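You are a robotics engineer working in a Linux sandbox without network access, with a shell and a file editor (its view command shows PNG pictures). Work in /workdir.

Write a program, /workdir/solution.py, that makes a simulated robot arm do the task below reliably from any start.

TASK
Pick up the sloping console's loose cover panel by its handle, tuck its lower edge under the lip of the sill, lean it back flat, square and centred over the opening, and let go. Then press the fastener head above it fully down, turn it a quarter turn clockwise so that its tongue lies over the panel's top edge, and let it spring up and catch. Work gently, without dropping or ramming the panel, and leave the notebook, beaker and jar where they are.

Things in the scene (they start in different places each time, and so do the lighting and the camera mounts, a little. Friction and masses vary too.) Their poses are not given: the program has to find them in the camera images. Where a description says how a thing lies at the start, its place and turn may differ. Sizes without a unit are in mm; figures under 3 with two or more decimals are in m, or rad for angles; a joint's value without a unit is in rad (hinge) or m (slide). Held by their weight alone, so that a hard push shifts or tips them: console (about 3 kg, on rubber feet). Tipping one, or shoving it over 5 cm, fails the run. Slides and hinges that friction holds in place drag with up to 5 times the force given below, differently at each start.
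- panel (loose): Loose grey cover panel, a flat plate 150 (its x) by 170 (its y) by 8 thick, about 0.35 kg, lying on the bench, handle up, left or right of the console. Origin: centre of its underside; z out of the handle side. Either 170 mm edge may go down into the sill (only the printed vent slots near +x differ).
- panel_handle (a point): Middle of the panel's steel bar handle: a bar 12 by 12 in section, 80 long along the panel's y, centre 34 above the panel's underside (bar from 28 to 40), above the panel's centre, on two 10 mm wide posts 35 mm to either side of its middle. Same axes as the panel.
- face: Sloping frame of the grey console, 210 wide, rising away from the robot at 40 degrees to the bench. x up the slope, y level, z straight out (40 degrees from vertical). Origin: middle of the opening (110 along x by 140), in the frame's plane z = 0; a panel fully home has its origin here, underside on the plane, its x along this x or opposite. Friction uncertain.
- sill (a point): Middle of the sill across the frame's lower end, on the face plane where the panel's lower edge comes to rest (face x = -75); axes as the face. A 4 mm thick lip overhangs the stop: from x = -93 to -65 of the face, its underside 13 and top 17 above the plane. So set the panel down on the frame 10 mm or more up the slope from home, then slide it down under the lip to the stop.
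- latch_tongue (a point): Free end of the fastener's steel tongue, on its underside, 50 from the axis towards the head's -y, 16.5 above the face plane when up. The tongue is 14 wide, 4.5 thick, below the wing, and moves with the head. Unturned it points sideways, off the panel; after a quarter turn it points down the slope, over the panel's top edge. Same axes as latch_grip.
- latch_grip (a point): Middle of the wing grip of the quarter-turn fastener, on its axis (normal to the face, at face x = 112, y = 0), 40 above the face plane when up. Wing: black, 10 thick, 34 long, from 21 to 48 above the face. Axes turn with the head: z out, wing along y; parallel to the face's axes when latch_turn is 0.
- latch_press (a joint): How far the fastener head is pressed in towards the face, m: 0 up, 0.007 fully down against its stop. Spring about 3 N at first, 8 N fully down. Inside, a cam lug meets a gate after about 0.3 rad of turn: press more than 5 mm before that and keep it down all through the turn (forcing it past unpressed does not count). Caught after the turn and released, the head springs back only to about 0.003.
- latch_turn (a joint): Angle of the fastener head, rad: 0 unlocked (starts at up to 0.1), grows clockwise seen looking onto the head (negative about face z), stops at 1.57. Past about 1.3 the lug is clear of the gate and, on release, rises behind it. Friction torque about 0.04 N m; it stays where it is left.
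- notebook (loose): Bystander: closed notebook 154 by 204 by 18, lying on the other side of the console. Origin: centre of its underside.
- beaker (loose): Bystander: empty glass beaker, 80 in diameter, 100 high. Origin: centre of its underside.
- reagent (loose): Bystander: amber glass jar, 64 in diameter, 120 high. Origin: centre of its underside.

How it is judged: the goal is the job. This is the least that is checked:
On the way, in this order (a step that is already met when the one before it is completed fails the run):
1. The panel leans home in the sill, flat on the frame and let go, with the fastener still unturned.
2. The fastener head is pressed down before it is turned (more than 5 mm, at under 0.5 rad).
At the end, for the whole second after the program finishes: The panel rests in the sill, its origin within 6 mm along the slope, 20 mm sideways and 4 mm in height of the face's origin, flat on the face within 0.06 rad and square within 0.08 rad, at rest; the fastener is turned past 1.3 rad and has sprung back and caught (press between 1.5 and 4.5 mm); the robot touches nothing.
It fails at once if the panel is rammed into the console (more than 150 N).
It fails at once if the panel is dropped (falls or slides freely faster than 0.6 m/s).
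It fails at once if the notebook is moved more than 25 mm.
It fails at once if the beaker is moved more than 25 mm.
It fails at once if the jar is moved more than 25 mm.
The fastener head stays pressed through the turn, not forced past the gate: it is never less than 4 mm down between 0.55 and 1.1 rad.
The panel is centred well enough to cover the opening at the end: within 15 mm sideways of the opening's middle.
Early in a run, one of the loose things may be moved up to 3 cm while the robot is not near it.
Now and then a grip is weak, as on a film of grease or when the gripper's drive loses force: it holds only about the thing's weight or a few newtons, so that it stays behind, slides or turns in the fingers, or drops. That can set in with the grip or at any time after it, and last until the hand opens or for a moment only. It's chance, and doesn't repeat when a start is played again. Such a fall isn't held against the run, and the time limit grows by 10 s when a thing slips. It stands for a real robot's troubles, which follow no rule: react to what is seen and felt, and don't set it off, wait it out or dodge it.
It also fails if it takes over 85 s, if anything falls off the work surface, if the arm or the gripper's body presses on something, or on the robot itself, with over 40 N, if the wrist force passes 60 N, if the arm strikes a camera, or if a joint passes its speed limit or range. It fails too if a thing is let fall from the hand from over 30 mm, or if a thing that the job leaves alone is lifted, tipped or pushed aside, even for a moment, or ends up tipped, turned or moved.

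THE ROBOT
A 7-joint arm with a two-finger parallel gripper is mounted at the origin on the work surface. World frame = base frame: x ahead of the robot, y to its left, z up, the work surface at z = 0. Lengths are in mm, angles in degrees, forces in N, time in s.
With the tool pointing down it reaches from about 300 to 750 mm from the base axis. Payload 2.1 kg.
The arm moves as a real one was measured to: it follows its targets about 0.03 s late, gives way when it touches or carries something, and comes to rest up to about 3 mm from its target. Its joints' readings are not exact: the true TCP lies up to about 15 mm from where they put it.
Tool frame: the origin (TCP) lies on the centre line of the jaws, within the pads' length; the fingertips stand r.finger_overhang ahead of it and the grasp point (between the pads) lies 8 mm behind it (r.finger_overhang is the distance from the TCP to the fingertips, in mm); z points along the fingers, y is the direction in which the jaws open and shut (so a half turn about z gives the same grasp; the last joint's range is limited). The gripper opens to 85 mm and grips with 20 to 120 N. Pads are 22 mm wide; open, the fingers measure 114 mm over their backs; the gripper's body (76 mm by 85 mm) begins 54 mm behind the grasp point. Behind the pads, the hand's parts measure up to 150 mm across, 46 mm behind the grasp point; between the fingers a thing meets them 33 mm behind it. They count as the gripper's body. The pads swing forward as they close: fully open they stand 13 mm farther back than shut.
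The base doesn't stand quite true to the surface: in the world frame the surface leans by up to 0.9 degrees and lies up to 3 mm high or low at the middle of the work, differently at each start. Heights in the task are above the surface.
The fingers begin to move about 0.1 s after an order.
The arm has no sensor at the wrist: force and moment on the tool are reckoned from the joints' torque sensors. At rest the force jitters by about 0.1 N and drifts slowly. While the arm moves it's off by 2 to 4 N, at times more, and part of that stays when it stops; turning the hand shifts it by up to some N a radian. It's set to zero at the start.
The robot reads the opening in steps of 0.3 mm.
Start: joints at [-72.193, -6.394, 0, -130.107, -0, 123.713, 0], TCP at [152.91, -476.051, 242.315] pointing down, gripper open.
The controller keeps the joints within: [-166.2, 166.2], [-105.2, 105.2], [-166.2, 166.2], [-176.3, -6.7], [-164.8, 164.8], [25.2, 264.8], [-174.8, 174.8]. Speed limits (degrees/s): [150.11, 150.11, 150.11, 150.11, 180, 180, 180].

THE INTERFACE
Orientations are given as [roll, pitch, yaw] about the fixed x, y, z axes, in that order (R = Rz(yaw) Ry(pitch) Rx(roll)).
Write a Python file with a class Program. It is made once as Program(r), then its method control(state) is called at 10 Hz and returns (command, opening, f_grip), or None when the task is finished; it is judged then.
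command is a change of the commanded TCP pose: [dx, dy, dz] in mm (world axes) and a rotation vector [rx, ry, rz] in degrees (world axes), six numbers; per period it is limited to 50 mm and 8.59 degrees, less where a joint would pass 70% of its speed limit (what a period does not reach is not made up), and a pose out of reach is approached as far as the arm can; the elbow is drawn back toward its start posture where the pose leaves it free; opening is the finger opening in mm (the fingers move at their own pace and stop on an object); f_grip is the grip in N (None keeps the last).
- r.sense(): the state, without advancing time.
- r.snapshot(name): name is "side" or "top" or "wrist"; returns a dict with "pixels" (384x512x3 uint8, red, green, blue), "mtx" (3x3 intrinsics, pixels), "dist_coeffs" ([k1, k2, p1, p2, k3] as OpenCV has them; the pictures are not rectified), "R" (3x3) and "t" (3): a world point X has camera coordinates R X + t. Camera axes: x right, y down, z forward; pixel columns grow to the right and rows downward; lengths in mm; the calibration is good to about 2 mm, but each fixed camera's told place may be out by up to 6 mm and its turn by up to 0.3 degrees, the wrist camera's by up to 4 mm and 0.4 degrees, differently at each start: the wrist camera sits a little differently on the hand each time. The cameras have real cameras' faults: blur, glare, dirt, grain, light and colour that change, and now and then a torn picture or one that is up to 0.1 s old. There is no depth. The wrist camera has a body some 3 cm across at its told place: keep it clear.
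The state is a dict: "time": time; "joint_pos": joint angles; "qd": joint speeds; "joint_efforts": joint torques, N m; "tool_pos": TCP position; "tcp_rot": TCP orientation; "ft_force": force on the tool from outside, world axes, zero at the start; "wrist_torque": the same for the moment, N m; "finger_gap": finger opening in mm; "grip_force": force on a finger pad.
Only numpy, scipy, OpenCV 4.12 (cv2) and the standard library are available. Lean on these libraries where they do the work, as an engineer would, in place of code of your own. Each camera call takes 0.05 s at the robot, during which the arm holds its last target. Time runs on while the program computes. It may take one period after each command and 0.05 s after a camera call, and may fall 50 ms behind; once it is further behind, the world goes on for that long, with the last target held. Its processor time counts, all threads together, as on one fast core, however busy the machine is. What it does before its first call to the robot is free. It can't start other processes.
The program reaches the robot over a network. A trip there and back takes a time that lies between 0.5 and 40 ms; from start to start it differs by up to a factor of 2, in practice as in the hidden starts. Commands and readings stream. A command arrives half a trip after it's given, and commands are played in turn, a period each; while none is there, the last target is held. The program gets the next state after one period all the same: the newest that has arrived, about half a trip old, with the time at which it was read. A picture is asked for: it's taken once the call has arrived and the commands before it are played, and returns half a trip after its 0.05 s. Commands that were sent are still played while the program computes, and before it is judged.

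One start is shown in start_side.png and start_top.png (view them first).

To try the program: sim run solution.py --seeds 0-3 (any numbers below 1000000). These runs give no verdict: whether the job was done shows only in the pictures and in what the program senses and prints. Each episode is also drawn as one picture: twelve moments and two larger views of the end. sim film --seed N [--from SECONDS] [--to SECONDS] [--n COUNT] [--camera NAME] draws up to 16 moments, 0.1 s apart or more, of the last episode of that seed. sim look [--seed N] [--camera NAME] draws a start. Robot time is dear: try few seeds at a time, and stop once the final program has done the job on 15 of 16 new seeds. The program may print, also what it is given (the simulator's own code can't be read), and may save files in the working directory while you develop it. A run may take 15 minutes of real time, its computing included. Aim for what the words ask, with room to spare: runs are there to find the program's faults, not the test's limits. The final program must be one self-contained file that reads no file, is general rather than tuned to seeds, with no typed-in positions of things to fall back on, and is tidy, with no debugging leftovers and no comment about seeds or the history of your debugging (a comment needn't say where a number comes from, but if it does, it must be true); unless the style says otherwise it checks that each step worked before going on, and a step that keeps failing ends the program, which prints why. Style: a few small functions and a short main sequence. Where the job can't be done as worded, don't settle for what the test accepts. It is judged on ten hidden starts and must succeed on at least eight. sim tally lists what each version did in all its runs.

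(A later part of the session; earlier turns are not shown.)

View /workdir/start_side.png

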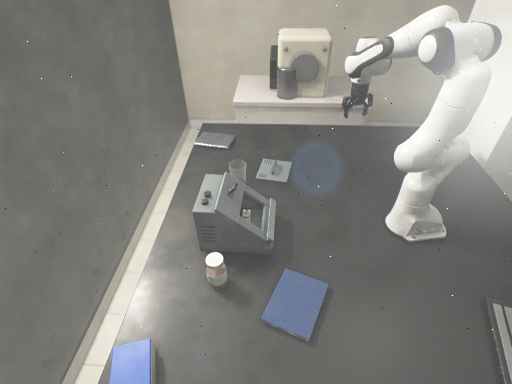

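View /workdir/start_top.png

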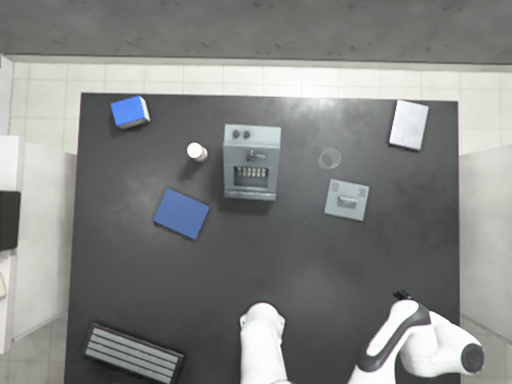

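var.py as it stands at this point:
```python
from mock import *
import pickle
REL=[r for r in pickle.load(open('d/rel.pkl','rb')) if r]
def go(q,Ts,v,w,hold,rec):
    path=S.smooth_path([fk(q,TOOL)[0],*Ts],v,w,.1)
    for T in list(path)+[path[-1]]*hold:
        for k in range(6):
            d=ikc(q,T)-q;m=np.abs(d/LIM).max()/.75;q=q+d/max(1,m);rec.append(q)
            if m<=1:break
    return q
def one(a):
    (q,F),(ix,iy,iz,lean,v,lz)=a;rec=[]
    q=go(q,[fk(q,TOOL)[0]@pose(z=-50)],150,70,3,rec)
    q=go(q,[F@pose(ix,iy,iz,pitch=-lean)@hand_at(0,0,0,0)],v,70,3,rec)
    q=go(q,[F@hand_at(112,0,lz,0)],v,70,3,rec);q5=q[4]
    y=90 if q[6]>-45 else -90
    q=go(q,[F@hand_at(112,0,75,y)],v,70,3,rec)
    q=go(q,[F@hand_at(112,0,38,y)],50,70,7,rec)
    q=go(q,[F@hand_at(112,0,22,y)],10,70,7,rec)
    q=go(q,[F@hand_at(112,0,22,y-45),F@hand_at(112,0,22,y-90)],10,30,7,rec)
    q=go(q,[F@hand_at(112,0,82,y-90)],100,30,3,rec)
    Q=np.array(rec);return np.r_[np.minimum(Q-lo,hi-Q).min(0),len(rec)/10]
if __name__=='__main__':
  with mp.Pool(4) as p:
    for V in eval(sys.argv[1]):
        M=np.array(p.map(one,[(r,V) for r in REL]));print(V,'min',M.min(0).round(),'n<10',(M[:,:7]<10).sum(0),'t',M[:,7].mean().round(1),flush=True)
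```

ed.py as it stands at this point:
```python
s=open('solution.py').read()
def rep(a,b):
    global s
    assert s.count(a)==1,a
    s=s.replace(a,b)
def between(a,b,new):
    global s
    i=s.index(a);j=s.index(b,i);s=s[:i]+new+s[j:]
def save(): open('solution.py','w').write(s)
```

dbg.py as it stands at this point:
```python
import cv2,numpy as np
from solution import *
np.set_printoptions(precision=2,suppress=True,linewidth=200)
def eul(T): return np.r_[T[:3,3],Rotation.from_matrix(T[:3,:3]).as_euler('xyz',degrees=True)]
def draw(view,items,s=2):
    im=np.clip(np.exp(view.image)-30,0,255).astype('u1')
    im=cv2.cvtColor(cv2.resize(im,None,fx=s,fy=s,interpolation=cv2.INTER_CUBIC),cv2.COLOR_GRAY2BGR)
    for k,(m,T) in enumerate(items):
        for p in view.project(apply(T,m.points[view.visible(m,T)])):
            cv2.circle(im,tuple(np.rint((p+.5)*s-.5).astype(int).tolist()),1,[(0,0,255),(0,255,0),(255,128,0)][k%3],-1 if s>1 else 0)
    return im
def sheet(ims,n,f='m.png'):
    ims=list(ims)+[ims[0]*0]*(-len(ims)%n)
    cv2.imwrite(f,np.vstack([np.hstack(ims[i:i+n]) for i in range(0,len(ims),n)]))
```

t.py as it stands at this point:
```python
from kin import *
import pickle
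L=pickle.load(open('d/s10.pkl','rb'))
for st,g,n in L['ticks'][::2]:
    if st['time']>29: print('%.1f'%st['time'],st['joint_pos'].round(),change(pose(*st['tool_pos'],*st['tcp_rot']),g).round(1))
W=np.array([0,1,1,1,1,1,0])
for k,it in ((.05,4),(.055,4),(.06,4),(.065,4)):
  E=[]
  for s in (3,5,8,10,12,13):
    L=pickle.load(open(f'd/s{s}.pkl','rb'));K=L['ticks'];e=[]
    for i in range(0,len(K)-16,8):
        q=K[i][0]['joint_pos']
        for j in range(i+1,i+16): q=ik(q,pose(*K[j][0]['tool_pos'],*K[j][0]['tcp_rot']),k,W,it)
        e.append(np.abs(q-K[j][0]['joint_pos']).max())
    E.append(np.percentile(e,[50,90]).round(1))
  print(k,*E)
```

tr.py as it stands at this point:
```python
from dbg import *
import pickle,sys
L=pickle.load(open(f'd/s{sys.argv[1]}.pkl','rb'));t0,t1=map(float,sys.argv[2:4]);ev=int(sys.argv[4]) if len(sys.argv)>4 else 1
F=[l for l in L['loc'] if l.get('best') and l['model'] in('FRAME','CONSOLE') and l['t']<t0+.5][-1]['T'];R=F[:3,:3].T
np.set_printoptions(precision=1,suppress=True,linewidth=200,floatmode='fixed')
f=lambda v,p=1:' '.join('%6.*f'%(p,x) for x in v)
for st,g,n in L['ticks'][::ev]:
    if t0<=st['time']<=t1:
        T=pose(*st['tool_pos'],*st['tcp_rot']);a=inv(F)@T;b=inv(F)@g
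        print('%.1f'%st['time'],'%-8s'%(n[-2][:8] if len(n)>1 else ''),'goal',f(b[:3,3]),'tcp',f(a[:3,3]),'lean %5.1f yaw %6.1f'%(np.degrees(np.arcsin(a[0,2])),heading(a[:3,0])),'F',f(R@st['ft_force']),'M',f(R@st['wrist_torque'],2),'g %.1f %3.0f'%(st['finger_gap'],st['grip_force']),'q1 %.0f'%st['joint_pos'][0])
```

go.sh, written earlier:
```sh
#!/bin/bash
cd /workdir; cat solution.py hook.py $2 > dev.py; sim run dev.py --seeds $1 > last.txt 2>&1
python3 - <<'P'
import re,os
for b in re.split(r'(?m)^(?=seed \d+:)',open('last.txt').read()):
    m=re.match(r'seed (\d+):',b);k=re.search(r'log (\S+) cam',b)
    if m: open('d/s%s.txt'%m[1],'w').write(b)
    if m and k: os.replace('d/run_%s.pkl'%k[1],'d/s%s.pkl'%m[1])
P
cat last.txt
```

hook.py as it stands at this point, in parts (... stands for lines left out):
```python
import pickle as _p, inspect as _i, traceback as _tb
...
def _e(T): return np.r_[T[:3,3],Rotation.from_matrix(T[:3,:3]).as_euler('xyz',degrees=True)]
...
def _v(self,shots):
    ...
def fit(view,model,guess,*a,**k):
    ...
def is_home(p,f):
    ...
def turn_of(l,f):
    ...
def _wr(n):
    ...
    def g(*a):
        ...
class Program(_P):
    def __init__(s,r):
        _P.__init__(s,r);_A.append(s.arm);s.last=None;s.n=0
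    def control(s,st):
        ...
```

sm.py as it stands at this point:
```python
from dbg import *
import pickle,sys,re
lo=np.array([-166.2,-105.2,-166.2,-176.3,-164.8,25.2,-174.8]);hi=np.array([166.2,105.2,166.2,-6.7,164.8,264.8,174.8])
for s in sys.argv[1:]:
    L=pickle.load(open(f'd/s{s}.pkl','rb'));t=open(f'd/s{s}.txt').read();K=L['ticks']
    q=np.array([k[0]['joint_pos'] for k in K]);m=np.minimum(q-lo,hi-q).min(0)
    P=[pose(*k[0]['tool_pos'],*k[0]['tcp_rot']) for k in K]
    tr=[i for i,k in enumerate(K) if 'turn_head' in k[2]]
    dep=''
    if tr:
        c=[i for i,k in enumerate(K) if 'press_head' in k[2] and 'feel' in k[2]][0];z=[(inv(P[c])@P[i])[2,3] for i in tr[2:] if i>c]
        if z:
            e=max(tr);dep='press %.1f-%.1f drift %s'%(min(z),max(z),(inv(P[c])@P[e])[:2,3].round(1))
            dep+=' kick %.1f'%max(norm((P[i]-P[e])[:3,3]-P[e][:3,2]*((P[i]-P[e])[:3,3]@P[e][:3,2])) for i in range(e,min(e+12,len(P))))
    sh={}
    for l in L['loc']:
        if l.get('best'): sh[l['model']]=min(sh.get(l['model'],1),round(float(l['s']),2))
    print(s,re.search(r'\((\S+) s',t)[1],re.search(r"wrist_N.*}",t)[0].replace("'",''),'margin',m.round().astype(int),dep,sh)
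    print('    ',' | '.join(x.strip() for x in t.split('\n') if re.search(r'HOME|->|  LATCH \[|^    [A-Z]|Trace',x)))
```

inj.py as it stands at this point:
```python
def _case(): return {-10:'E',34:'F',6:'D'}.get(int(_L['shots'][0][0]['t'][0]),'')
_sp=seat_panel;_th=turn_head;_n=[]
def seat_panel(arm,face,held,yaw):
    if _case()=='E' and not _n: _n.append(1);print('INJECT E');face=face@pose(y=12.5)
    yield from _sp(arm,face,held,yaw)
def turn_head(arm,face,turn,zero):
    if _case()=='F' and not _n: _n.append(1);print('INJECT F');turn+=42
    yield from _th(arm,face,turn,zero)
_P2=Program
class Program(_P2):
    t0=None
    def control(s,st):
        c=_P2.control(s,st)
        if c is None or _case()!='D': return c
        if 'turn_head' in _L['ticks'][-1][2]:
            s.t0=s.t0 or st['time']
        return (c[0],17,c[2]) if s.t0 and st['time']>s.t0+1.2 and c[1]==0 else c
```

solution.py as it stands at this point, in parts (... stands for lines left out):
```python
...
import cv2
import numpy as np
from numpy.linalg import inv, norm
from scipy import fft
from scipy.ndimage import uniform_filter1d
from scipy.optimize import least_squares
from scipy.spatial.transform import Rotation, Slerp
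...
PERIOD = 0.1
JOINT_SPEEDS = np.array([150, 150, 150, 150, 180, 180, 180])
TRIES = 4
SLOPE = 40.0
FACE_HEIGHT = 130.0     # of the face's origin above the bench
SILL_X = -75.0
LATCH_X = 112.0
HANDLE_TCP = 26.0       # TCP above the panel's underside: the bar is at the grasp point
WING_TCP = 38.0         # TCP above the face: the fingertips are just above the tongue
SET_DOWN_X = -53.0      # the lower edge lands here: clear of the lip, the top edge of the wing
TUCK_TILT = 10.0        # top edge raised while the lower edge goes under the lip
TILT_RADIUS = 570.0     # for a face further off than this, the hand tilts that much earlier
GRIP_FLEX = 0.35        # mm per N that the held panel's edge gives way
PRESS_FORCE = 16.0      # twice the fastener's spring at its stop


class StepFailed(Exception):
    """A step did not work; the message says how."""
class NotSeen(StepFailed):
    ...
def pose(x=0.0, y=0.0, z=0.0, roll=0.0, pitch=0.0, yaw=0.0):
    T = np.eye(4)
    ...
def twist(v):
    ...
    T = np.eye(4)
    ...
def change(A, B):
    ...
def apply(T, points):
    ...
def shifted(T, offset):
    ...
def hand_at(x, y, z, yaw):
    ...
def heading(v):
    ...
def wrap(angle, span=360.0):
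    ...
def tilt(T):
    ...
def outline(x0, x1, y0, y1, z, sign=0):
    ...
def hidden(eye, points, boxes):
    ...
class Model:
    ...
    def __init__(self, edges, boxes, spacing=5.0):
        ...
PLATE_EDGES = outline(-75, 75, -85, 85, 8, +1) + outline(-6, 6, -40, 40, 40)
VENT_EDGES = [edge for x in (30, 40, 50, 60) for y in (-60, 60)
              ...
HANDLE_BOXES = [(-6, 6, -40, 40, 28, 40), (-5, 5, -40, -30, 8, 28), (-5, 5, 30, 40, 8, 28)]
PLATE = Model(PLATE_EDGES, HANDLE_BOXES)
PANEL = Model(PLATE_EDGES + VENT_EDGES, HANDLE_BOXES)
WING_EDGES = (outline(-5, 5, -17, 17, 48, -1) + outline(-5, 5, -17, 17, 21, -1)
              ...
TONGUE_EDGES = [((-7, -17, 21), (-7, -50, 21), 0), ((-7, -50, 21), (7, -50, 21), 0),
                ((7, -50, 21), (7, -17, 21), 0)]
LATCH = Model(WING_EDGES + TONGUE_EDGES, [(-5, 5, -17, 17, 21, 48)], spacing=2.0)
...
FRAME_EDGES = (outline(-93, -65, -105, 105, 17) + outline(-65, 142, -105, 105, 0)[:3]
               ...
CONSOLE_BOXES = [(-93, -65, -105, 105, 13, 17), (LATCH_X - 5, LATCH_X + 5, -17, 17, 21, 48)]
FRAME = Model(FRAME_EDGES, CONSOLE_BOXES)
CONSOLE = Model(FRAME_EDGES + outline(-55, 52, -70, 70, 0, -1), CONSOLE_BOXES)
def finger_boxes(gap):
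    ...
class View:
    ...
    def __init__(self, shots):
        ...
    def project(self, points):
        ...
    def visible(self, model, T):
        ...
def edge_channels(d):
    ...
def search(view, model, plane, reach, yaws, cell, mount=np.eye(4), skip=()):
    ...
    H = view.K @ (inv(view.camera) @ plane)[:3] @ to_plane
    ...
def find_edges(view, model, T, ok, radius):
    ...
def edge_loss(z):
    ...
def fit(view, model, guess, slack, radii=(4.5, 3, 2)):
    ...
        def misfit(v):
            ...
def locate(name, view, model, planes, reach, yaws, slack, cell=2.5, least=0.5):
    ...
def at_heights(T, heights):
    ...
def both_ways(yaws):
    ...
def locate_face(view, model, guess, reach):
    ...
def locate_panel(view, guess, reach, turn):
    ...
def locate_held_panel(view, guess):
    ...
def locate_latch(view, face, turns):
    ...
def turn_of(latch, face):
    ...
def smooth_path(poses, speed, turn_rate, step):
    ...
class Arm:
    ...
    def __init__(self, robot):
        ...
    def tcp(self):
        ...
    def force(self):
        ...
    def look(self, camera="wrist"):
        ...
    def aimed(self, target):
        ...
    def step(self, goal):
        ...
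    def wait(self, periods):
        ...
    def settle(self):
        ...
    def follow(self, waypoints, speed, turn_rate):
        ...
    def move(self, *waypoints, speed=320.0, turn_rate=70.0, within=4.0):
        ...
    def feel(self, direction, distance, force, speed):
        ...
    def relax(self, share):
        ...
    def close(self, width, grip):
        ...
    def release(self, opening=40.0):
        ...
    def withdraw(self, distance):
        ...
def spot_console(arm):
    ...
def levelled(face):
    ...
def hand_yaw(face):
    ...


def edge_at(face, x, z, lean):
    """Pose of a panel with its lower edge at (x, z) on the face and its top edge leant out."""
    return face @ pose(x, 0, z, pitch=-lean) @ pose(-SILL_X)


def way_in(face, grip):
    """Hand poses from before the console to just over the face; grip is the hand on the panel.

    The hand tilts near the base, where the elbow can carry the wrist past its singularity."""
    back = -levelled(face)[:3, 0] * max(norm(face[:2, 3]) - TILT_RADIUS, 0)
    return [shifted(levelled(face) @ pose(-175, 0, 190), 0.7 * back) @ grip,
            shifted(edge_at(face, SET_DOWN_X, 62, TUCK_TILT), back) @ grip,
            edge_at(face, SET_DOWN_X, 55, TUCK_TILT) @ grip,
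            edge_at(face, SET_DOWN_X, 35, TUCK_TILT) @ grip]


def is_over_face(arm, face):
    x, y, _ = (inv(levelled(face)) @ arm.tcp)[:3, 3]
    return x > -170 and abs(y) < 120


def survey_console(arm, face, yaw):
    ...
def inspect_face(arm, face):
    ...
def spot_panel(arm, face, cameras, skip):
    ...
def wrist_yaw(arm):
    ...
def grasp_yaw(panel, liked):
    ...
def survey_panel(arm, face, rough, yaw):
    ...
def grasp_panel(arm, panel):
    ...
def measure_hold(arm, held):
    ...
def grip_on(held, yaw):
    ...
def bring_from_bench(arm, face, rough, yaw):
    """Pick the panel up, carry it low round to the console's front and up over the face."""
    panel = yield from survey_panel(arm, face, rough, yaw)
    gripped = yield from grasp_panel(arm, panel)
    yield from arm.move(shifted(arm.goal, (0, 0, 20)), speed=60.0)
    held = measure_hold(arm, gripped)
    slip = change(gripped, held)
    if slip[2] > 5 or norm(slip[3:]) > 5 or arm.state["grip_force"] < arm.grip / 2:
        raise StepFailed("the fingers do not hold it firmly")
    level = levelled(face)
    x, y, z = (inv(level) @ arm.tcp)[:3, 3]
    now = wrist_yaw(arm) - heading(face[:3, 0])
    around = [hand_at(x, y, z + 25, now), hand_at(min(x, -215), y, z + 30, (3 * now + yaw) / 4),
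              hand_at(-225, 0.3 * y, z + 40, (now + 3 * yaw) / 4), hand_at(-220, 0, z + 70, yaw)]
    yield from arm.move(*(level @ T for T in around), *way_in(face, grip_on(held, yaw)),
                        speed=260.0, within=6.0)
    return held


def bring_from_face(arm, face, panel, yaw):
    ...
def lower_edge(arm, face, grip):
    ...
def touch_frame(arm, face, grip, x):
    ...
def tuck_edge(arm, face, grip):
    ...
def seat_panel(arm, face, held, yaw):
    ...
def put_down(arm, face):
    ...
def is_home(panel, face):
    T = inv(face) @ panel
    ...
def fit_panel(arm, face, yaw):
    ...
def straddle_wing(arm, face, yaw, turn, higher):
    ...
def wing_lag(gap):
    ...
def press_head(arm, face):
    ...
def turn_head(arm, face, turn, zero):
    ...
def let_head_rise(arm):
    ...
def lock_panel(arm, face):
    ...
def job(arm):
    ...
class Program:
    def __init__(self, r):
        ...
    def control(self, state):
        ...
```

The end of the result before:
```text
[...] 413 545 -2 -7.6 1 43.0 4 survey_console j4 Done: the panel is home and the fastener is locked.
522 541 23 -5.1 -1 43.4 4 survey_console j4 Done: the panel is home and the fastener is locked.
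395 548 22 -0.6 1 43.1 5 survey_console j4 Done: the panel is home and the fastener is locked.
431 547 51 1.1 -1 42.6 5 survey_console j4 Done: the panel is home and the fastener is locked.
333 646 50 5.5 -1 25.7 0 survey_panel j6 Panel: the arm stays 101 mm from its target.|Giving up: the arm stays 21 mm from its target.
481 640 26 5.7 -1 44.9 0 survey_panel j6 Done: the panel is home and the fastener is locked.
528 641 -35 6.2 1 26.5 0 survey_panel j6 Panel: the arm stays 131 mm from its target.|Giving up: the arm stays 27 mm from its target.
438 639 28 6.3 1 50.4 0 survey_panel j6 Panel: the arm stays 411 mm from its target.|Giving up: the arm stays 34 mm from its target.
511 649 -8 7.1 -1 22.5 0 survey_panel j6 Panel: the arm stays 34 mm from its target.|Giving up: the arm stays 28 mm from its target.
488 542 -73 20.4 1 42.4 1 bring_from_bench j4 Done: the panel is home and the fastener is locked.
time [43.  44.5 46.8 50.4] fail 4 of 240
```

```bash
cd /workdir; cat > var2.py <<'E'
from var import *
def one(a):
    seed,(R,fx,fz,w,bias)=a;g=np.random.default_rng(seed)
    x,y=g.uniform(545,655),g.uniform(-75,75);az=np.degrees(np.arctan2(y,x));yw=np.clip(az+g.uniform(-10,10),-16,16) if seed%4 else g.uniform(-16,16)
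    F=pose(x,y,130,0,-40,yw);side=g.choice([-1,1]);yaw=S.hand_yaw(F);Lv=S.levelled(F)
    back=-Lv[:3,0]*max(norm(F[:2,3])-R,0);grip=hand_at(0,0,28,yaw)
    e=lambda z:S.edge_at(F,-53,z,10)
    def b(T,k): 
        return pose(*T[:3,3])@pose(yaw=-np.sign(yaw)*bias*k)@pose(*-T[:3,3])@T
    way=[S.shifted(Lv@pose(fx,0,fz),.7*back)@grip,b(S.shifted(e(62),back),1)@grip,e(55)@grip,e(35)@grip];rec=[];q5=[]
    q=go(Q0,[Lv@hand_at(-200,-150,260,yaw/2-30),*way],320,w,7,rec);q5.append(q[4])
    q=go(q,way[2::-1],320,w,3,rec)
    q=go(q,[hand_at(490,y+side*340,200,yw+yaw),hand_at(490,y+side*340,30,yw+yaw)],320,70,20,rec)
    q=go(q,[Lv@hand_at(-215,side*340,80,yaw),Lv@hand_at(-220,0,120,yaw),*way],260,w,7,rec);q5.append(q[4])
    q=go(q,[e(0)@grip],20,w,7,rec);q=go(q,[F@grip],20,10,7,rec)
    Q=np.array(rec);return np.r_[np.minimum(Q-lo,hi-Q).min(0),len(rec)/10,np.abs(q5)>100]
if __name__=='__main__':
  with mp.Pool(4) as p:
    for V in eval(sys.argv[1]):
        M=np.array(p.map(one,[(r,V) for r in range(int(sys.argv[2]))]));print(V,'min',M.min(0).round()[:7],'n<8',(M[:,:7]<8).sum(0),'flips',M[:,8:].sum(0),'t',M[:,7].mean().round(1),flush=True)
E
time OMP_NUM_THREADS=1 python3 var2.py "[(570,-175,190,70,0),(555,-175,190,70,0),(570,-175,190,35,0),(570,-175,190,70,8),(570,-175,190,70,-8),(570,-130,200,70,0),(570,-130,200,70,10),(555,-175,190,45,6)]" 240
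```

```text
(570, -175, 190, 70, 0) min [22. 65. 35.  6. 18. 45. 40.] n<8 [ 0  0  0 24  0  0  0] flips [27.  3.] t 22.6
(555, -175, 190, 70, 0) min [22. 64. 35.  6. 21. 45. 40.] n<8 [ 0  0  0 38  0  0  0] flips [18.  0.] t 22.6
(570, -175, 190, 35, 0) min [22. 63. 35.  5. 22. 45. 41.] n<8 [ 0  0  0 27  0  0  0] flips [16.  2.] t 24.6
(570, -175, 190, 70, 8) min [20. 60. 35.  6.  0. 44. 40.] n<8 [ 0  0  0 15 22  0  0] flips [86.  7.] t 22.8
(570, -175, 190, 70, -8) min [37. 66. 41.  6. 34. 45. 38.] n<8 [ 0  0  0 24  0  0  0] flips [7. 0.] t 22.1
(570, -130, 200, 70, 0) min [22. 66. 35.  7. 11. 45. 40.] n<8 [ 0  0  0 13  0  0  0] flips [40.  4.] t 22.7
(570, -130, 200, 70, 10) min [ 0. 14. 35.  7.  0.  0. 40.] n<8 [ 2  0  0  8 54  6  0] flips [117.  26.] t 22.9
(555, -175, 190, 45, 6) min [20. 62. 35.  6. 11. 45. 40.] n<8 [ 0  0  0 67  0  0  0] flips [49.  3.] t 23.8

real	7m51.433s
user	29m41.936s
sys	0m0.686s
```

```bash
cd /workdir; sed -i 's/pose(yaw=-np.sign(yaw)\*bias\*k)/pose(yaw=np.clip(heading(T[:3,3])-yw,-bias,bias))/; s/way=\[S.shifted(Lv@pose(fx,0,fz),.7\*back)@grip/way=[b(S.shifted(Lv@pose(fx,0,fz),.7*back),1)@grip/' var2.py; time OMP_NUM_THREADS=1 python3 var2.py "[(570,-175,190,70,25),(570,-175,190,70,10),(585,-160,195,70,25),(600,-160,195,70,25)]" 240
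```

```text
(570, -175, 190, 70, 25) min [61. 66. 55.  6. 63. 43. 19.] n<8 [ 0  0  0 25  0  0  0] flips [0. 0.] t 22.0
(570, -175, 190, 70, 10) min [37. 66. 43.  6. 37. 44. 40.] n<8 [ 0  0  0 25  0  0  0] flips [6. 0.] t 22.0
(585, -160, 195, 70, 25) min [67. 66. 57.  6. 63. 43. 18.] n<8 [ 0  0  0 22  0  0  0] flips [0. 0.] t 21.9
(600, -160, 195, 70, 25) min [56. 66. 56.  6. 63. 43. 19.] n<8 [ 0  0  0 22  0  0  0] flips [0. 0.] t 21.9

real	3m35.880s
user	13m34.101s
sys	0m0.705s
```

```bash
cd /workdir; python3 - <<'E'
from ed import *
between("def way_in","def is_over_face",'''def radial(T):
    """The pose T, turned about the vertical so that its x points away from the base."""
    place = pose(*T[:3, 3])
    return place @ pose(yaw=heading(T[:3, 3]) - heading(T[:3, 0])) @ inv(place) @ T


def way_in(face, grip):
    """Hand poses from before the console to just over the face; grip is the hand on the panel.

    The wrist is straight, and so singular, at about the face's slope. To keep it from flipping
    there, the hand tilts near the base and in the arm's own plane, and then turns to the face."""
    back = -levelled(face)[:3, 0] * max(norm(face[:2, 3]) - TILT_RADIUS, 0)
    panel = [radial(shifted(levelled(face) @ pose(-165, 0, 195), 0.7 * back)),
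             radial(shifted(edge_at(face, SET_DOWN_X, 62, TUCK_TILT), back)),
             edge_at(face, SET_DOWN_X, 55, TUCK_TILT), edge_at(face, SET_DOWN_X, 35, TUCK_TILT)]
    return [T @ grip for T in panel]


''')
rep("TILT_RADIUS = 570.0","TILT_RADIUS = 585.0")
save()
E
OMP_NUM_THREADS=1 python3 mock.py 300 620
```

```text
364 546 28 -18.7 1 44.1 5 survey_console j4 Done: the panel is home and the fastener is locked.
416 540 -2 -7.8 -1 43.9 5 bring_from_bench j4 Done: the panel is home and the fastener is locked.
580 545 -60 -7.8 1 43.3 5 survey_console j4 Done: the panel is home and the fastener is locked.
413 545 -2 -7.6 1 43.7 4 survey_console j4 Done: the panel is home and the fastener is locked.
522 541 23 -5.1 -1 43.6 4 survey_console j4 Done: the panel is home and the fastener is locked.
488 542 -73 20.4 1 43.9 1 bring_from_bench j4 Done: the panel is home and the fastener is locked.
time [43.09 44.4  46.71 47.9 ] fail 0 of 320
```

```bash
cd /workdir; python3 - <<'E'
from ed import *
rep("hand_at(-225, 0.3 * y","hand_at(-215, 0.3 * y");rep("hand_at(-220, 0, z + 70","hand_at(-210, 0, z + 70")
save()
h=open('hook.py').read()
h=h.replace("_P.__init__(s,r);","_P.__init__(s,r);_L['side0']=r.snapshot('side');").replace("            k='%d_%d'","            _L['side1']=s.arm.robot.snapshot('side')\n            k='%d_%d'")
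open('hook.py','w').write(h)
E
cat > ends.py <<'E'
from dbg import *
import pickle,sys
ims=[]
for s in sys.argv[1:]:
    L=pickle.load(open(f'd/s{s}.pkl','rb'))
    w=L['shots'][-1][-1]['pixels'][:,:,::-1][0:330,80:460].copy();cv2.putText(w,s,(5,25),0,.8,(0,255,255),2)
    a,b=[cv2.cvtColor(L[k]['pixels'],cv2.COLOR_RGB2GRAY).astype('f4') for k in('side0','side1')]
    a,b=[np.clip((x-x.mean())/x.std()*45+110,0,255).astype('u1')[135:365,140:370] for x in (a,b)]
    ims.append(np.hstack([w,cv2.resize(np.dstack([a,a,b]),(330,330),interpolation=cv2.INTER_CUBIC)]))
sheet(ims,2)
E
sed -i "s/{-10:'E',34:'F',6:'D'}/{-10:'E'}/" inj.py; ./go.sh 10,14,15,16 inj.py >/dev/null; python3 sm.py 10 14 15 16; cat d/s10.txt; python3 ends.py 10 14 15 16
```

View /workdir/m.png

```text
10 71.25 wrist_N: 20.37, joint_speed: 0.76} margin [ 94  79 103  13  27  43  36] press 13.3-13.5 drift [ 0.3 -0.7] kick 1.0 {'CONSOLE': 0.64, 'PANEL': 0.69, 'FRAME': 0.79, 'LATCH': 0.47}
     INJECT E | tuck_edge -> [-72.5  -0.9] | HOME [ 1.  11.5 -1.8  0.9  0.2  0.3] False | tuck_edge -> [-75.3   0.9] | HOME [ 1.1 -6.3 -2.   0.7  0.3  0.3] True | LATCH [103.   -3.4  -0.1   0.   -0.   -4.8] | LATCH [103.5   0.5  -3.1  -0.   -0.  -89. ] | Done: the panel is home and the fastener is locked.
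14 52.83 wrist_N: 22.13, joint_speed: 0.73} margin [69 73 68 13 23 44 37] press 15.1-15.2 drift [ 1.6 -1.9] kick 1.1 {'CONSOLE': 0.65, 'PANEL': 0.85, 'FRAME': 0.81, 'LATCH': 0.48}
     tuck_edge -> [-72.    1.7] | HOME [ 0.   1.5 -0.9 -0.4 -0.6 -0.2] True | LATCH [105.2  -1.1  -0.   -0.    0.   -3.3] | LATCH [104.   -0.5  -3.   -0.    0.  -90.2] | Done: the panel is home and the fastener is locked.
15 50.82 wrist_N: 17.67, joint_speed: 0.75} margin [66 71 87 13 23 47 51] press 14.4-14.6 drift [-1.1  0.5] kick 0.6 {'CONSOLE': 0.66, 'PANEL': 0.65, 'FRAME': 0.65, 'LATCH': 0.63}
     tuck_edge -> [-75.2  -0.5] | HOME [-0.1 -0.3 -1.2 -0.1 -0.3 -0.1] True | LATCH [109.5  -0.8   0.   -0.    0.   -3.9] | LATCH [112.1   3.9  -3.1   0.    0.  -89.3] | Done: the panel is home and the fastener is locked.
16 50.34 wrist_N: 17.43, joint_speed: 0.73} margin [ 94  73 109  10  20  42  38] press 17.3-17.6 drift [-0.2 -0.8] kick 0.6 {'CONSOLE': 0.62, 'PANEL': 0.83, 'FRAME': 0.84, 'LATCH': 0.55}
     tuck_edge -> [-73.7  -1.1] | HOME [ -0.1   0.4  -1.1  -0.2   0.7 180. ] True | LATCH [106.   -5.2  -0.1  -0.   -0.   -0.6] | LATCH [103.   -3.4  -3.    0.   -0.  -89.7] | Done: the panel is home and the fastener is locked.
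seed 10: ran (71.25 s, 0.79 s of it while the program computed)
  peaks (forces smoothed over 0.04 s; joint_speed as a share of its limit): {'wrist_N': 20.37, 'joint_speed': 0.76}
  printed:
    0.1 survey_console q [ -72   -6    0 -130    0  124    0]
       4.8 CONSOLE k 2 0.64 [598.7 -64.7 136.   -1.4 -40.3 -10.6] 
    4.8 survey_panel q [  -2    5    0 -155   16  211  -97]
       8.7 PANEL k 3 0.94 [ 462.6 -305.7    6.3   -0.8    0.    16. ] 
       10.7 PANEL k 4 0.86 [ 460.8 -301.2    5.5   -0.2    0.5   16. ] 
    10.7 grasp_panel q [ -41   15    7 -126   -3  141 -137]
    13.6 bring_from_bench q [ -36   23    2 -127   -3  150 -137]
       14.6 PANEL k 5 0.92 [ 461.1 -300.9   22.6   -0.4    0.7   16. ] in hand [  3.2   3.2  26.7 179.8  -0.2  90. ]
    INJECT E
       18.7 PANEL k 6 0.69 [583.  -60.6 184.6  -2.  -49.8  -9.6] in hand [  3.5   2.9  27.2 180.   -0.3  89.7]
    18.7 touch_frame q [  -9    4   11 -157   22  212 -101]
    22.3 tuck_edge q [   4   13   -2 -152   19  216  -97]
        tuck_edge -> [-72.5  -0.9]
    26.0 seat_panel q [   9   13   -6 -155   17  220  -94]
    28.5 withdraw q [  16   10  -13 -149   26  200 -102]
    29.6 inspect_face q [  29    1  -19 -150   57  197 -130]
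       HOME [ 1.  11.5 -1.8  0.9  0.2  0.3] False
       31.6 FRAME k 7 0.79 [600.3 -70.9 136.1  -0.7 -40.3 -10.8] 
       31.6 PANEL k 7 0.93 [604.4 -59.9 135.3   0.1 -40.1 -10.5] 
    31.6 bring_from_face q [  18   -5  -10 -155   43  203  -30]
       34.2 PANEL k 8 0.75 [602.9 -54.2 136.    0.8 -40.3 -10.2] 
    34.2 grasp_panel q [ -36  -11   35 -156   17  186  -96]
    37.4 bring_from_face q [ -18   11   21 -148   30  201 -111]
       40.2 PANEL k 9 0.75 [585.7 -67.1 184.9  -1.6 -49.5 -10.1] in hand [  3.6   2.4  26.3 179.7  -0.6  89.6]
    40.2 touch_frame q [  -2    4    1 -157   17  212  -98]
    43.6 tuck_edge q [   0   12   -3 -153   11  216  -93]
        tuck_edge -> [-75.3   0.9]
    47.4 seat_panel q [   1   13   -4 -156   10  221  -91]
    49.9 withdraw q [   5    9   -7 -150   14  201  -96]
    51.1 inspect_face q [  10   -1   -8 -155   34  197 -112]
       HOME [ 1.1 -6.3 -2.   0.7  0.3  0.3] True
       53.0 FRAME k 10 0.84 [600.4 -71.1 136.3  -0.5 -40.3 -10.8] 
       53.0 PANEL k 10 0.93 [601.2 -77.7 135.5   0.  -40.  -10.4] 
    53.0 lock_panel q [   9   -5   -5 -156   35  202  -23]
    56.3 straddle_wing q [ -39   17   45 -107  134  208 -133]
       58.4 LATCH k 11 0.66 [677.  -89.1 202.8   3.6 -40.2 -17. ] 
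       LATCH [103.   -3.4  -0.1   0.   -0.   -4.8]
    60.3 press_head q [ -40   23   49 -108  117  208  -24]
    63.6 turn_head q [ -40   27   51 -107  111  210  -19]
    66.9 let_head_rise q [ -36   25   46 -106  115  209   63]
    68.2 withdraw q [ -40   25   51 -107  114  210   64]
       LATCH [103.5   0.5  -3.1  -0.   -0.  -89. ]
    Done: the panel is home and the fastener is locked.
       69.7 LATCH k 12 0.47 [ 679.9  -85.7  200.8   40.3   -1.  -100.3] 
    log -105_5684 cam [-2.7 -3.   0. ]
```

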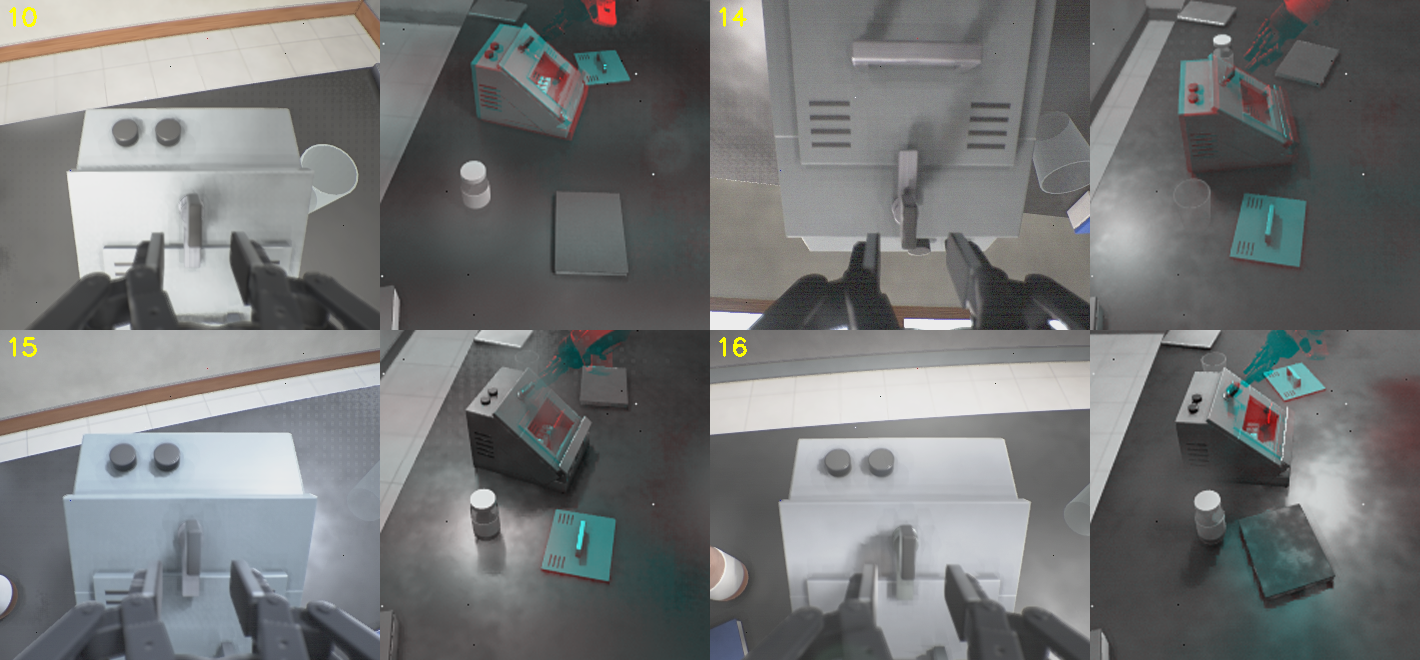

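```bash
cd /workdir; sim film --seed 14 --from 0 --to 52 --n 16 --camera side; cat > t.py <<'E'
from dbg import *
import pickle,sys
for s in (10,14,15,16):
    L=pickle.load(open(f'd/s{s}.pkl','rb'));F=[l for l in L['loc'] if l.get('best') and l['model']=='CONSOLE'][0]['T']
    for k in ('side0','side1'):
        v=View([L[k]]);print(s,k,eul(search(v,FRAME,levelled(F)@pose(z=130),(40,40),np.arange(-3,3.1,.5),2,mount=pose(pitch=-40))[1]).round(1))
    print('  top',eul(search(View(L['shots'][0]),CONSOLE,levelled(F)@pose(z=130),(40,40),np.arange(-3,3.1,.5),2,mount=pose(pitch=-40))[1]).round(1),'survey',eul(F).round(1))
E
python3 t.py; cat d/s14.txt
```

```text
picture: /workdir/pics/part_0_14.png
10 side0 [607.  -64.2 130.    0.  -40.  -10.1]
10 side1 [587.5 -48.4 130.   -0.  -40.  -11.1]
  top [608.3 -78.7 130.   -0.  -40.  -12.1] survey [598.7 -64.7 136.   -1.4 -40.3 -10.6]
14 side0 [600.3  26.7 130.   -0.  -40.   11. ]
14 side1 [584.5  33.5 130.   -0.  -40.   11. ]
  top [594.   27.4 130.   -0.  -40.   11. ] survey [587.7  28.1 131.1   0.1 -40.2  12. ]
15 side0 [592.5  36.2 130.    0.  -40.  -14.2]
15 side1 [597.3  30.8 130.    0.  -40.  -14.2]
  top [597.2  22.6 130.    0.  -40.  -14.7] survey [605.5  22.5 136.5   0.2 -40.4 -14.7]
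16 side0 [578.8   7.6 130.    0.  -40.   -4.9]
16 side1 [578.9   9.6 130.   -0.  -40.   -4.4]
  top [568.9  10.3 130.    0.  -40.   -3.9] survey [573.7  22.  138.1  -1.4 -40.3  -3.9]
seed 14: ran (52.83 s, 0.49 s of it while the program computed)
  peaks (forces smoothed over 0.04 s; joint_speed as a share of its limit): {'wrist_N': 22.13, 'joint_speed': 0.73}
  printed:
    0.1 survey_console q [ -72   -6    0 -130    0  124    0]
       6.0 CONSOLE k 2 0.65 [587.7  28.1 131.1   0.1 -40.2  12. ] 
    6.0 survey_panel q [  97  -18  -97 -158    6  209   63]
       12.2 PANEL k 3 0.94 [551.3 313.4   6.4   0.1  -1.4  -3.3] 
       14.2 PANEL k 4 0.91 [549.1 312.2   6.4  -0.1  -1.1  -3.4] 
    14.2 grasp_panel q [  31   26   -1 -108    1  134  122]
    17.1 bring_from_bench q [  31   33   -1 -110    0  143  124]
       18.1 PANEL k 5 0.88 [550.  312.9  22.6   0.8  -1.6  -3.7] in hand [   1.5   -0.6   27.4 -179.     0.5  -89.7]
       22.6 PANEL k 6 0.85 [571.7  23.9 181.1  -1.2 -49.3  12. ] in hand [  2.8  -0.8  26.5 179.6   0.  -89.9]
    22.6 touch_frame q [ -13    3    5 -158  -28  212  101]
    25.9 tuck_edge q [ -14   12    7 -154  -24  216   96]
        tuck_edge -> [-72.    1.7]
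    29.4 seat_panel q [ -17   12    9 -157  -23  220   93]
    31.9 withdraw q [ -24    9   16 -150  -35  201  106]
    33.0 inspect_face q [ -34    0   19 -149  -71  199  138]
       HOME [ 0.   1.5 -0.9 -0.4 -0.6 -0.2] True
       35.0 FRAME k 7 0.81 [588.3  30.7 135.1  -1.2 -40.8  13. ] 
       35.0 PANEL k 7 0.90 [588.6  32.3 134.4  -1.4 -41.3  12.8] 
    35.0 lock_panel q [ -24   -4    9 -155  -54  205   33]
    38.1 straddle_wing q [  22   11  -31 -111 -138  205  128]
       40.1 LATCH k 8 0.48 [666.1  47.6 203.8   1.7 -40.8   8.6] 
       LATCH [105.2  -1.1  -0.   -0.    0.   -3.3]
    41.9 press_head q [  27   17  -39 -113 -118  206   23]
    45.2 turn_head q [  30   21  -43 -113 -109  207   16]
    48.5 let_head_rise q [  33   22  -47 -113 -106  209  100]
    49.9 withdraw q [  32   20  -45 -114 -110  208  102]
       LATCH [104.   -0.5  -3.   -0.    0.  -90.2]
    Done: the panel is home and the fastener is locked.
       51.2 LATCH k 9 0.64 [667.   48.3 200.7  40.8  -0.8 -77.9] 
    log -26_5689 cam [-2.1 -0.1  0. ]
```

View /workdir/pics/part_0_14.png

```bash
cd /workdir; python3 tr.py 14 35 38.3 1 | cut -c1-170; python3 - <<'E'
from dbg import *
import pickle
ims=[]
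for s in (10,14):
    L=pickle.load(open(f'd/s{s}.pkl','rb'))
    ims+=[cv2.resize(L[k]['pixels'][145:275,170:300,::-1],None,fx=6,fy=6,interpolation=cv2.INTER_CUBIC) for k in('side0','side1')]
    print(L['side0']['t'],L['side1']['t'])
for im in ims:
    for x in range(0,780,130): cv2.line(im,(x,0),(x,780),(0,255,255));cv2.line(im,(0,x),(780,x),(0,255,255))
sheet(ims,2)
E
```

View /workdir/m.png

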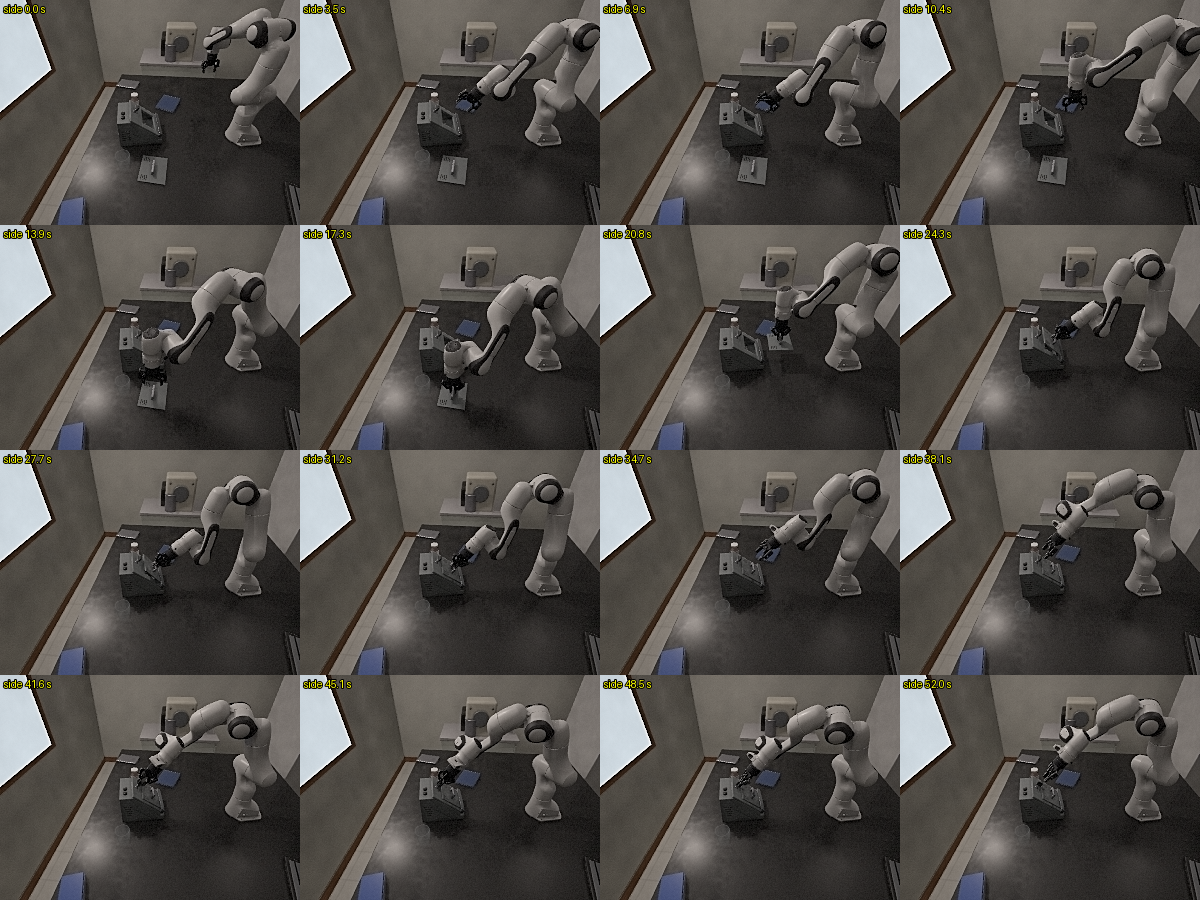

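```text
35.0 follow   goal   34.4   -4.3  106.7 tcp   32.9   -4.4  107.4 lean   7.6 yaw   -0.8 F    0.6    0.1   -2.6 M  -0.21   0.98  -0.09 g 85.1   0 q1 -24
35.5 follow   goal   38.6   -4.1  105.0 tcp   33.0   -4.4  107.4 lean   7.5 yaw   -0.8 F   -0.4    0.0   -1.3 M  -0.08   1.01  -0.01 g 85.1   0 q1 -23
35.6 follow   goal   45.5   -3.7  102.2 tcp   34.4   -4.0  106.8 lean   7.3 yaw   -0.7 F    0.2   -0.7   -1.2 M  -0.07   1.10  -0.12 g 85.1   0 q1 -22
35.8 follow   goal   55.1   -3.2   98.3 tcp   39.9   -2.9  105.0 lean   6.8 yaw   -0.6 F   -1.4    1.3   -0.6 M  -0.06   1.01  -0.00 g 85.1   0 q1 -21
35.9 follow   goal   66.2   -2.5   93.7 tcp   48.5   -1.5  101.6 lean   6.0 yaw   -0.6 F   -3.1    0.6    0.7 M   0.11   0.93   0.21 g 85.1   0 q1 -20
36.0 follow   goal   73.9   -2.1   90.6 tcp   58.4    0.4   97.6 lean   5.2 yaw   -0.4 F    1.1    0.4   -1.5 M  -0.09   0.94  -0.10 g 85.1   0 q1 -18
36.0 follow   goal   81.7   -1.7   87.4 tcp   66.2    1.9   94.6 lean   4.5 yaw   -0.3 F   -0.9    1.1   -1.6 M  -0.10   0.83   0.08 g 85.1   0 q1 -18
36.1 follow   goal   87.3   -1.4   85.1 tcp   70.8    2.2   92.5 lean   3.9 yaw   -0.3 F    1.2    0.8   -0.9 M  -0.08   0.99  -0.16 g 85.1   0 q1 -17
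36.2 follow   goal   92.7   -1.1   82.9 tcp   74.9    3.2   90.5 lean   3.3 yaw   -0.3 F   -1.3    0.6    0.2 M   0.02   0.97   0.04 g 85.1   0 q1 -16
36.4 follow   goal   96.5   -0.9   81.3 tcp   81.2    3.4   88.0 lean   2.9 yaw   -0.2 F   -1.1    2.3   -0.6 M  -0.12   0.89   0.01 g 85.1   0 q1 -14
36.5 follow   goal  101.5   -0.6   79.3 tcp   88.0    4.1   85.8 lean   2.6 yaw   -0.1 F   -0.2    0.8   -0.8 M  -0.06   0.87   0.01 g 85.1   0 q1 -10
36.5 follow   goal  106.1   -0.3   77.4 tcp   91.7    4.6   83.9 lean   2.1 yaw   -0.1 F   -0.6    1.4   -1.2 M  -0.09   0.90  -0.01 g 85.1   0 q1 -6
36.6 follow   goal  110.1   -0.1   75.8 tcp   94.9    3.7   81.9 lean   1.6 yaw   -0.1 F   -2.4    0.2   -0.9 M  -0.09   0.86   0.15 g 85.1   0 q1 -2
36.8 follow   goal  112.0   -0.0   75.0 tcp  100.6    4.4   80.2 lean   1.2 yaw   -0.0 F   -1.5    0.2   -0.1 M   0.03   0.83   0.15 g 85.1   0 q1 2
36.9 follow   goal  112.0    0.0   75.0 tcp  104.4    5.5   78.6 lean   0.9 yaw    0.1 F   -0.1    1.7   -0.3 M   0.00   0.85   0.00 g 85.1   0 q1 4
37.0 wait     goal  112.0    0.0   75.0 tcp  104.8    5.0   77.8 lean   0.7 yaw    0.1 F    0.2    1.5   -1.2 M  -0.09   0.94  -0.10 g 85.1   0 q1 6
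37.0 wait     goal  112.0    0.0   75.0 tcp  104.4    3.7   78.2 lean   0.7 yaw   -0.0 F    0.8    0.8   -1.6 M  -0.17   0.93  -0.13 g 85.1   0 q1 8
37.1 wait     goal  112.0    0.0   75.0 tcp  104.6    3.5   78.5 lean   0.7 yaw   -0.0 F    1.3    0.4   -1.3 M  -0.11   0.94  -0.17 g 85.1   0 q1 9
37.2 wait     goal  112.0    0.0   75.0 tcp  104.5    4.0   78.5 lean   0.7 yaw   -0.0 F    1.4    0.4   -0.7 M  -0.03   0.98  -0.17 g 85.1   0 q1 10
37.4 follow   goal  105.6    3.5   78.1 tcp  104.6    4.1   78.6 lean   0.7 yaw   -0.0 F    0.8   -0.0   -0.8 M  -0.02   0.94  -0.11 g 85.1   0 q1 11
37.5 follow   goal  107.4    2.5   77.2 tcp  104.5    3.6   78.6 lean   0.7 yaw   -0.1 F    1.8   -0.0   -1.7 M  -0.12   0.96  -0.22 g 85.1   0 q1 13
37.5 follow   goal  109.3    1.5   76.3 tcp  105.0    2.5   78.0 lean   0.6 yaw    0.0 F   -0.7   -0.4    0.9 M   0.13   0.98   0.00 g 85.1   0 q1 14
37.6 follow   goal  111.1    0.5   75.4 tcp  107.6    1.9   76.9 lean   0.4 yaw   -0.0 F   -1.2    1.3   -0.1 M  -0.02   0.87   0.04 g 85.1   0 q1 16
37.8 follow   goal  112.0    0.0   75.0 tcp  109.8    1.3   75.6 lean   0.3 yaw   -0.0 F    0.9    0.8   -0.2 M   0.01   0.93  -0.13 g 85.1   0 q1 18
37.9 wait     goal  112.0    0.0   75.0 tcp  111.2    0.4   74.8 lean   0.1 yaw    0.0 F    0.0    0.3   -1.1 M  -0.06   0.87  -0.03 g 85.1   0 q1 19
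38.0 wait     goal  112.0    0.0   75.0 tcp  111.5   -0.1   74.7 lean  -0.0 yaw    0.1 F    0.5    0.4   -1.2 M  -0.08   0.90  -0.09 g 85.1   0 q1 20
38.0 wait     goal  112.0    0.0   75.0 tcp  112.1   -0.1   75.1 lean   0.0 yaw   -0.0 F    0.1    1.8   -2.2 M  -0.24   0.85  -0.09 g 85.1   0 q1 21
38.1 follow   goal  112.2   -0.1   75.2 tcp  112.2   -0.1   75.2 lean   0.0 yaw   -0.0 F    0.4    2.0   -2.6 M  -0.28   0.85  -0.14 g 85.1   0 q1 22
38.2 follow   goal  112.2   -0.1   75.2 tcp  111.8   -0.3   75.0 lean  -0.0 yaw    0.6 F    0.8    0.3   -1.5 M  -0.09   0.93  -0.14 g 85.1   0 q1 23
[ 588.5   165.94 1256.01] [ 588.5   165.94 1256.01]
[ 590.24  161.66 1205.16] [ 590.24  161.66 1205.16]
```

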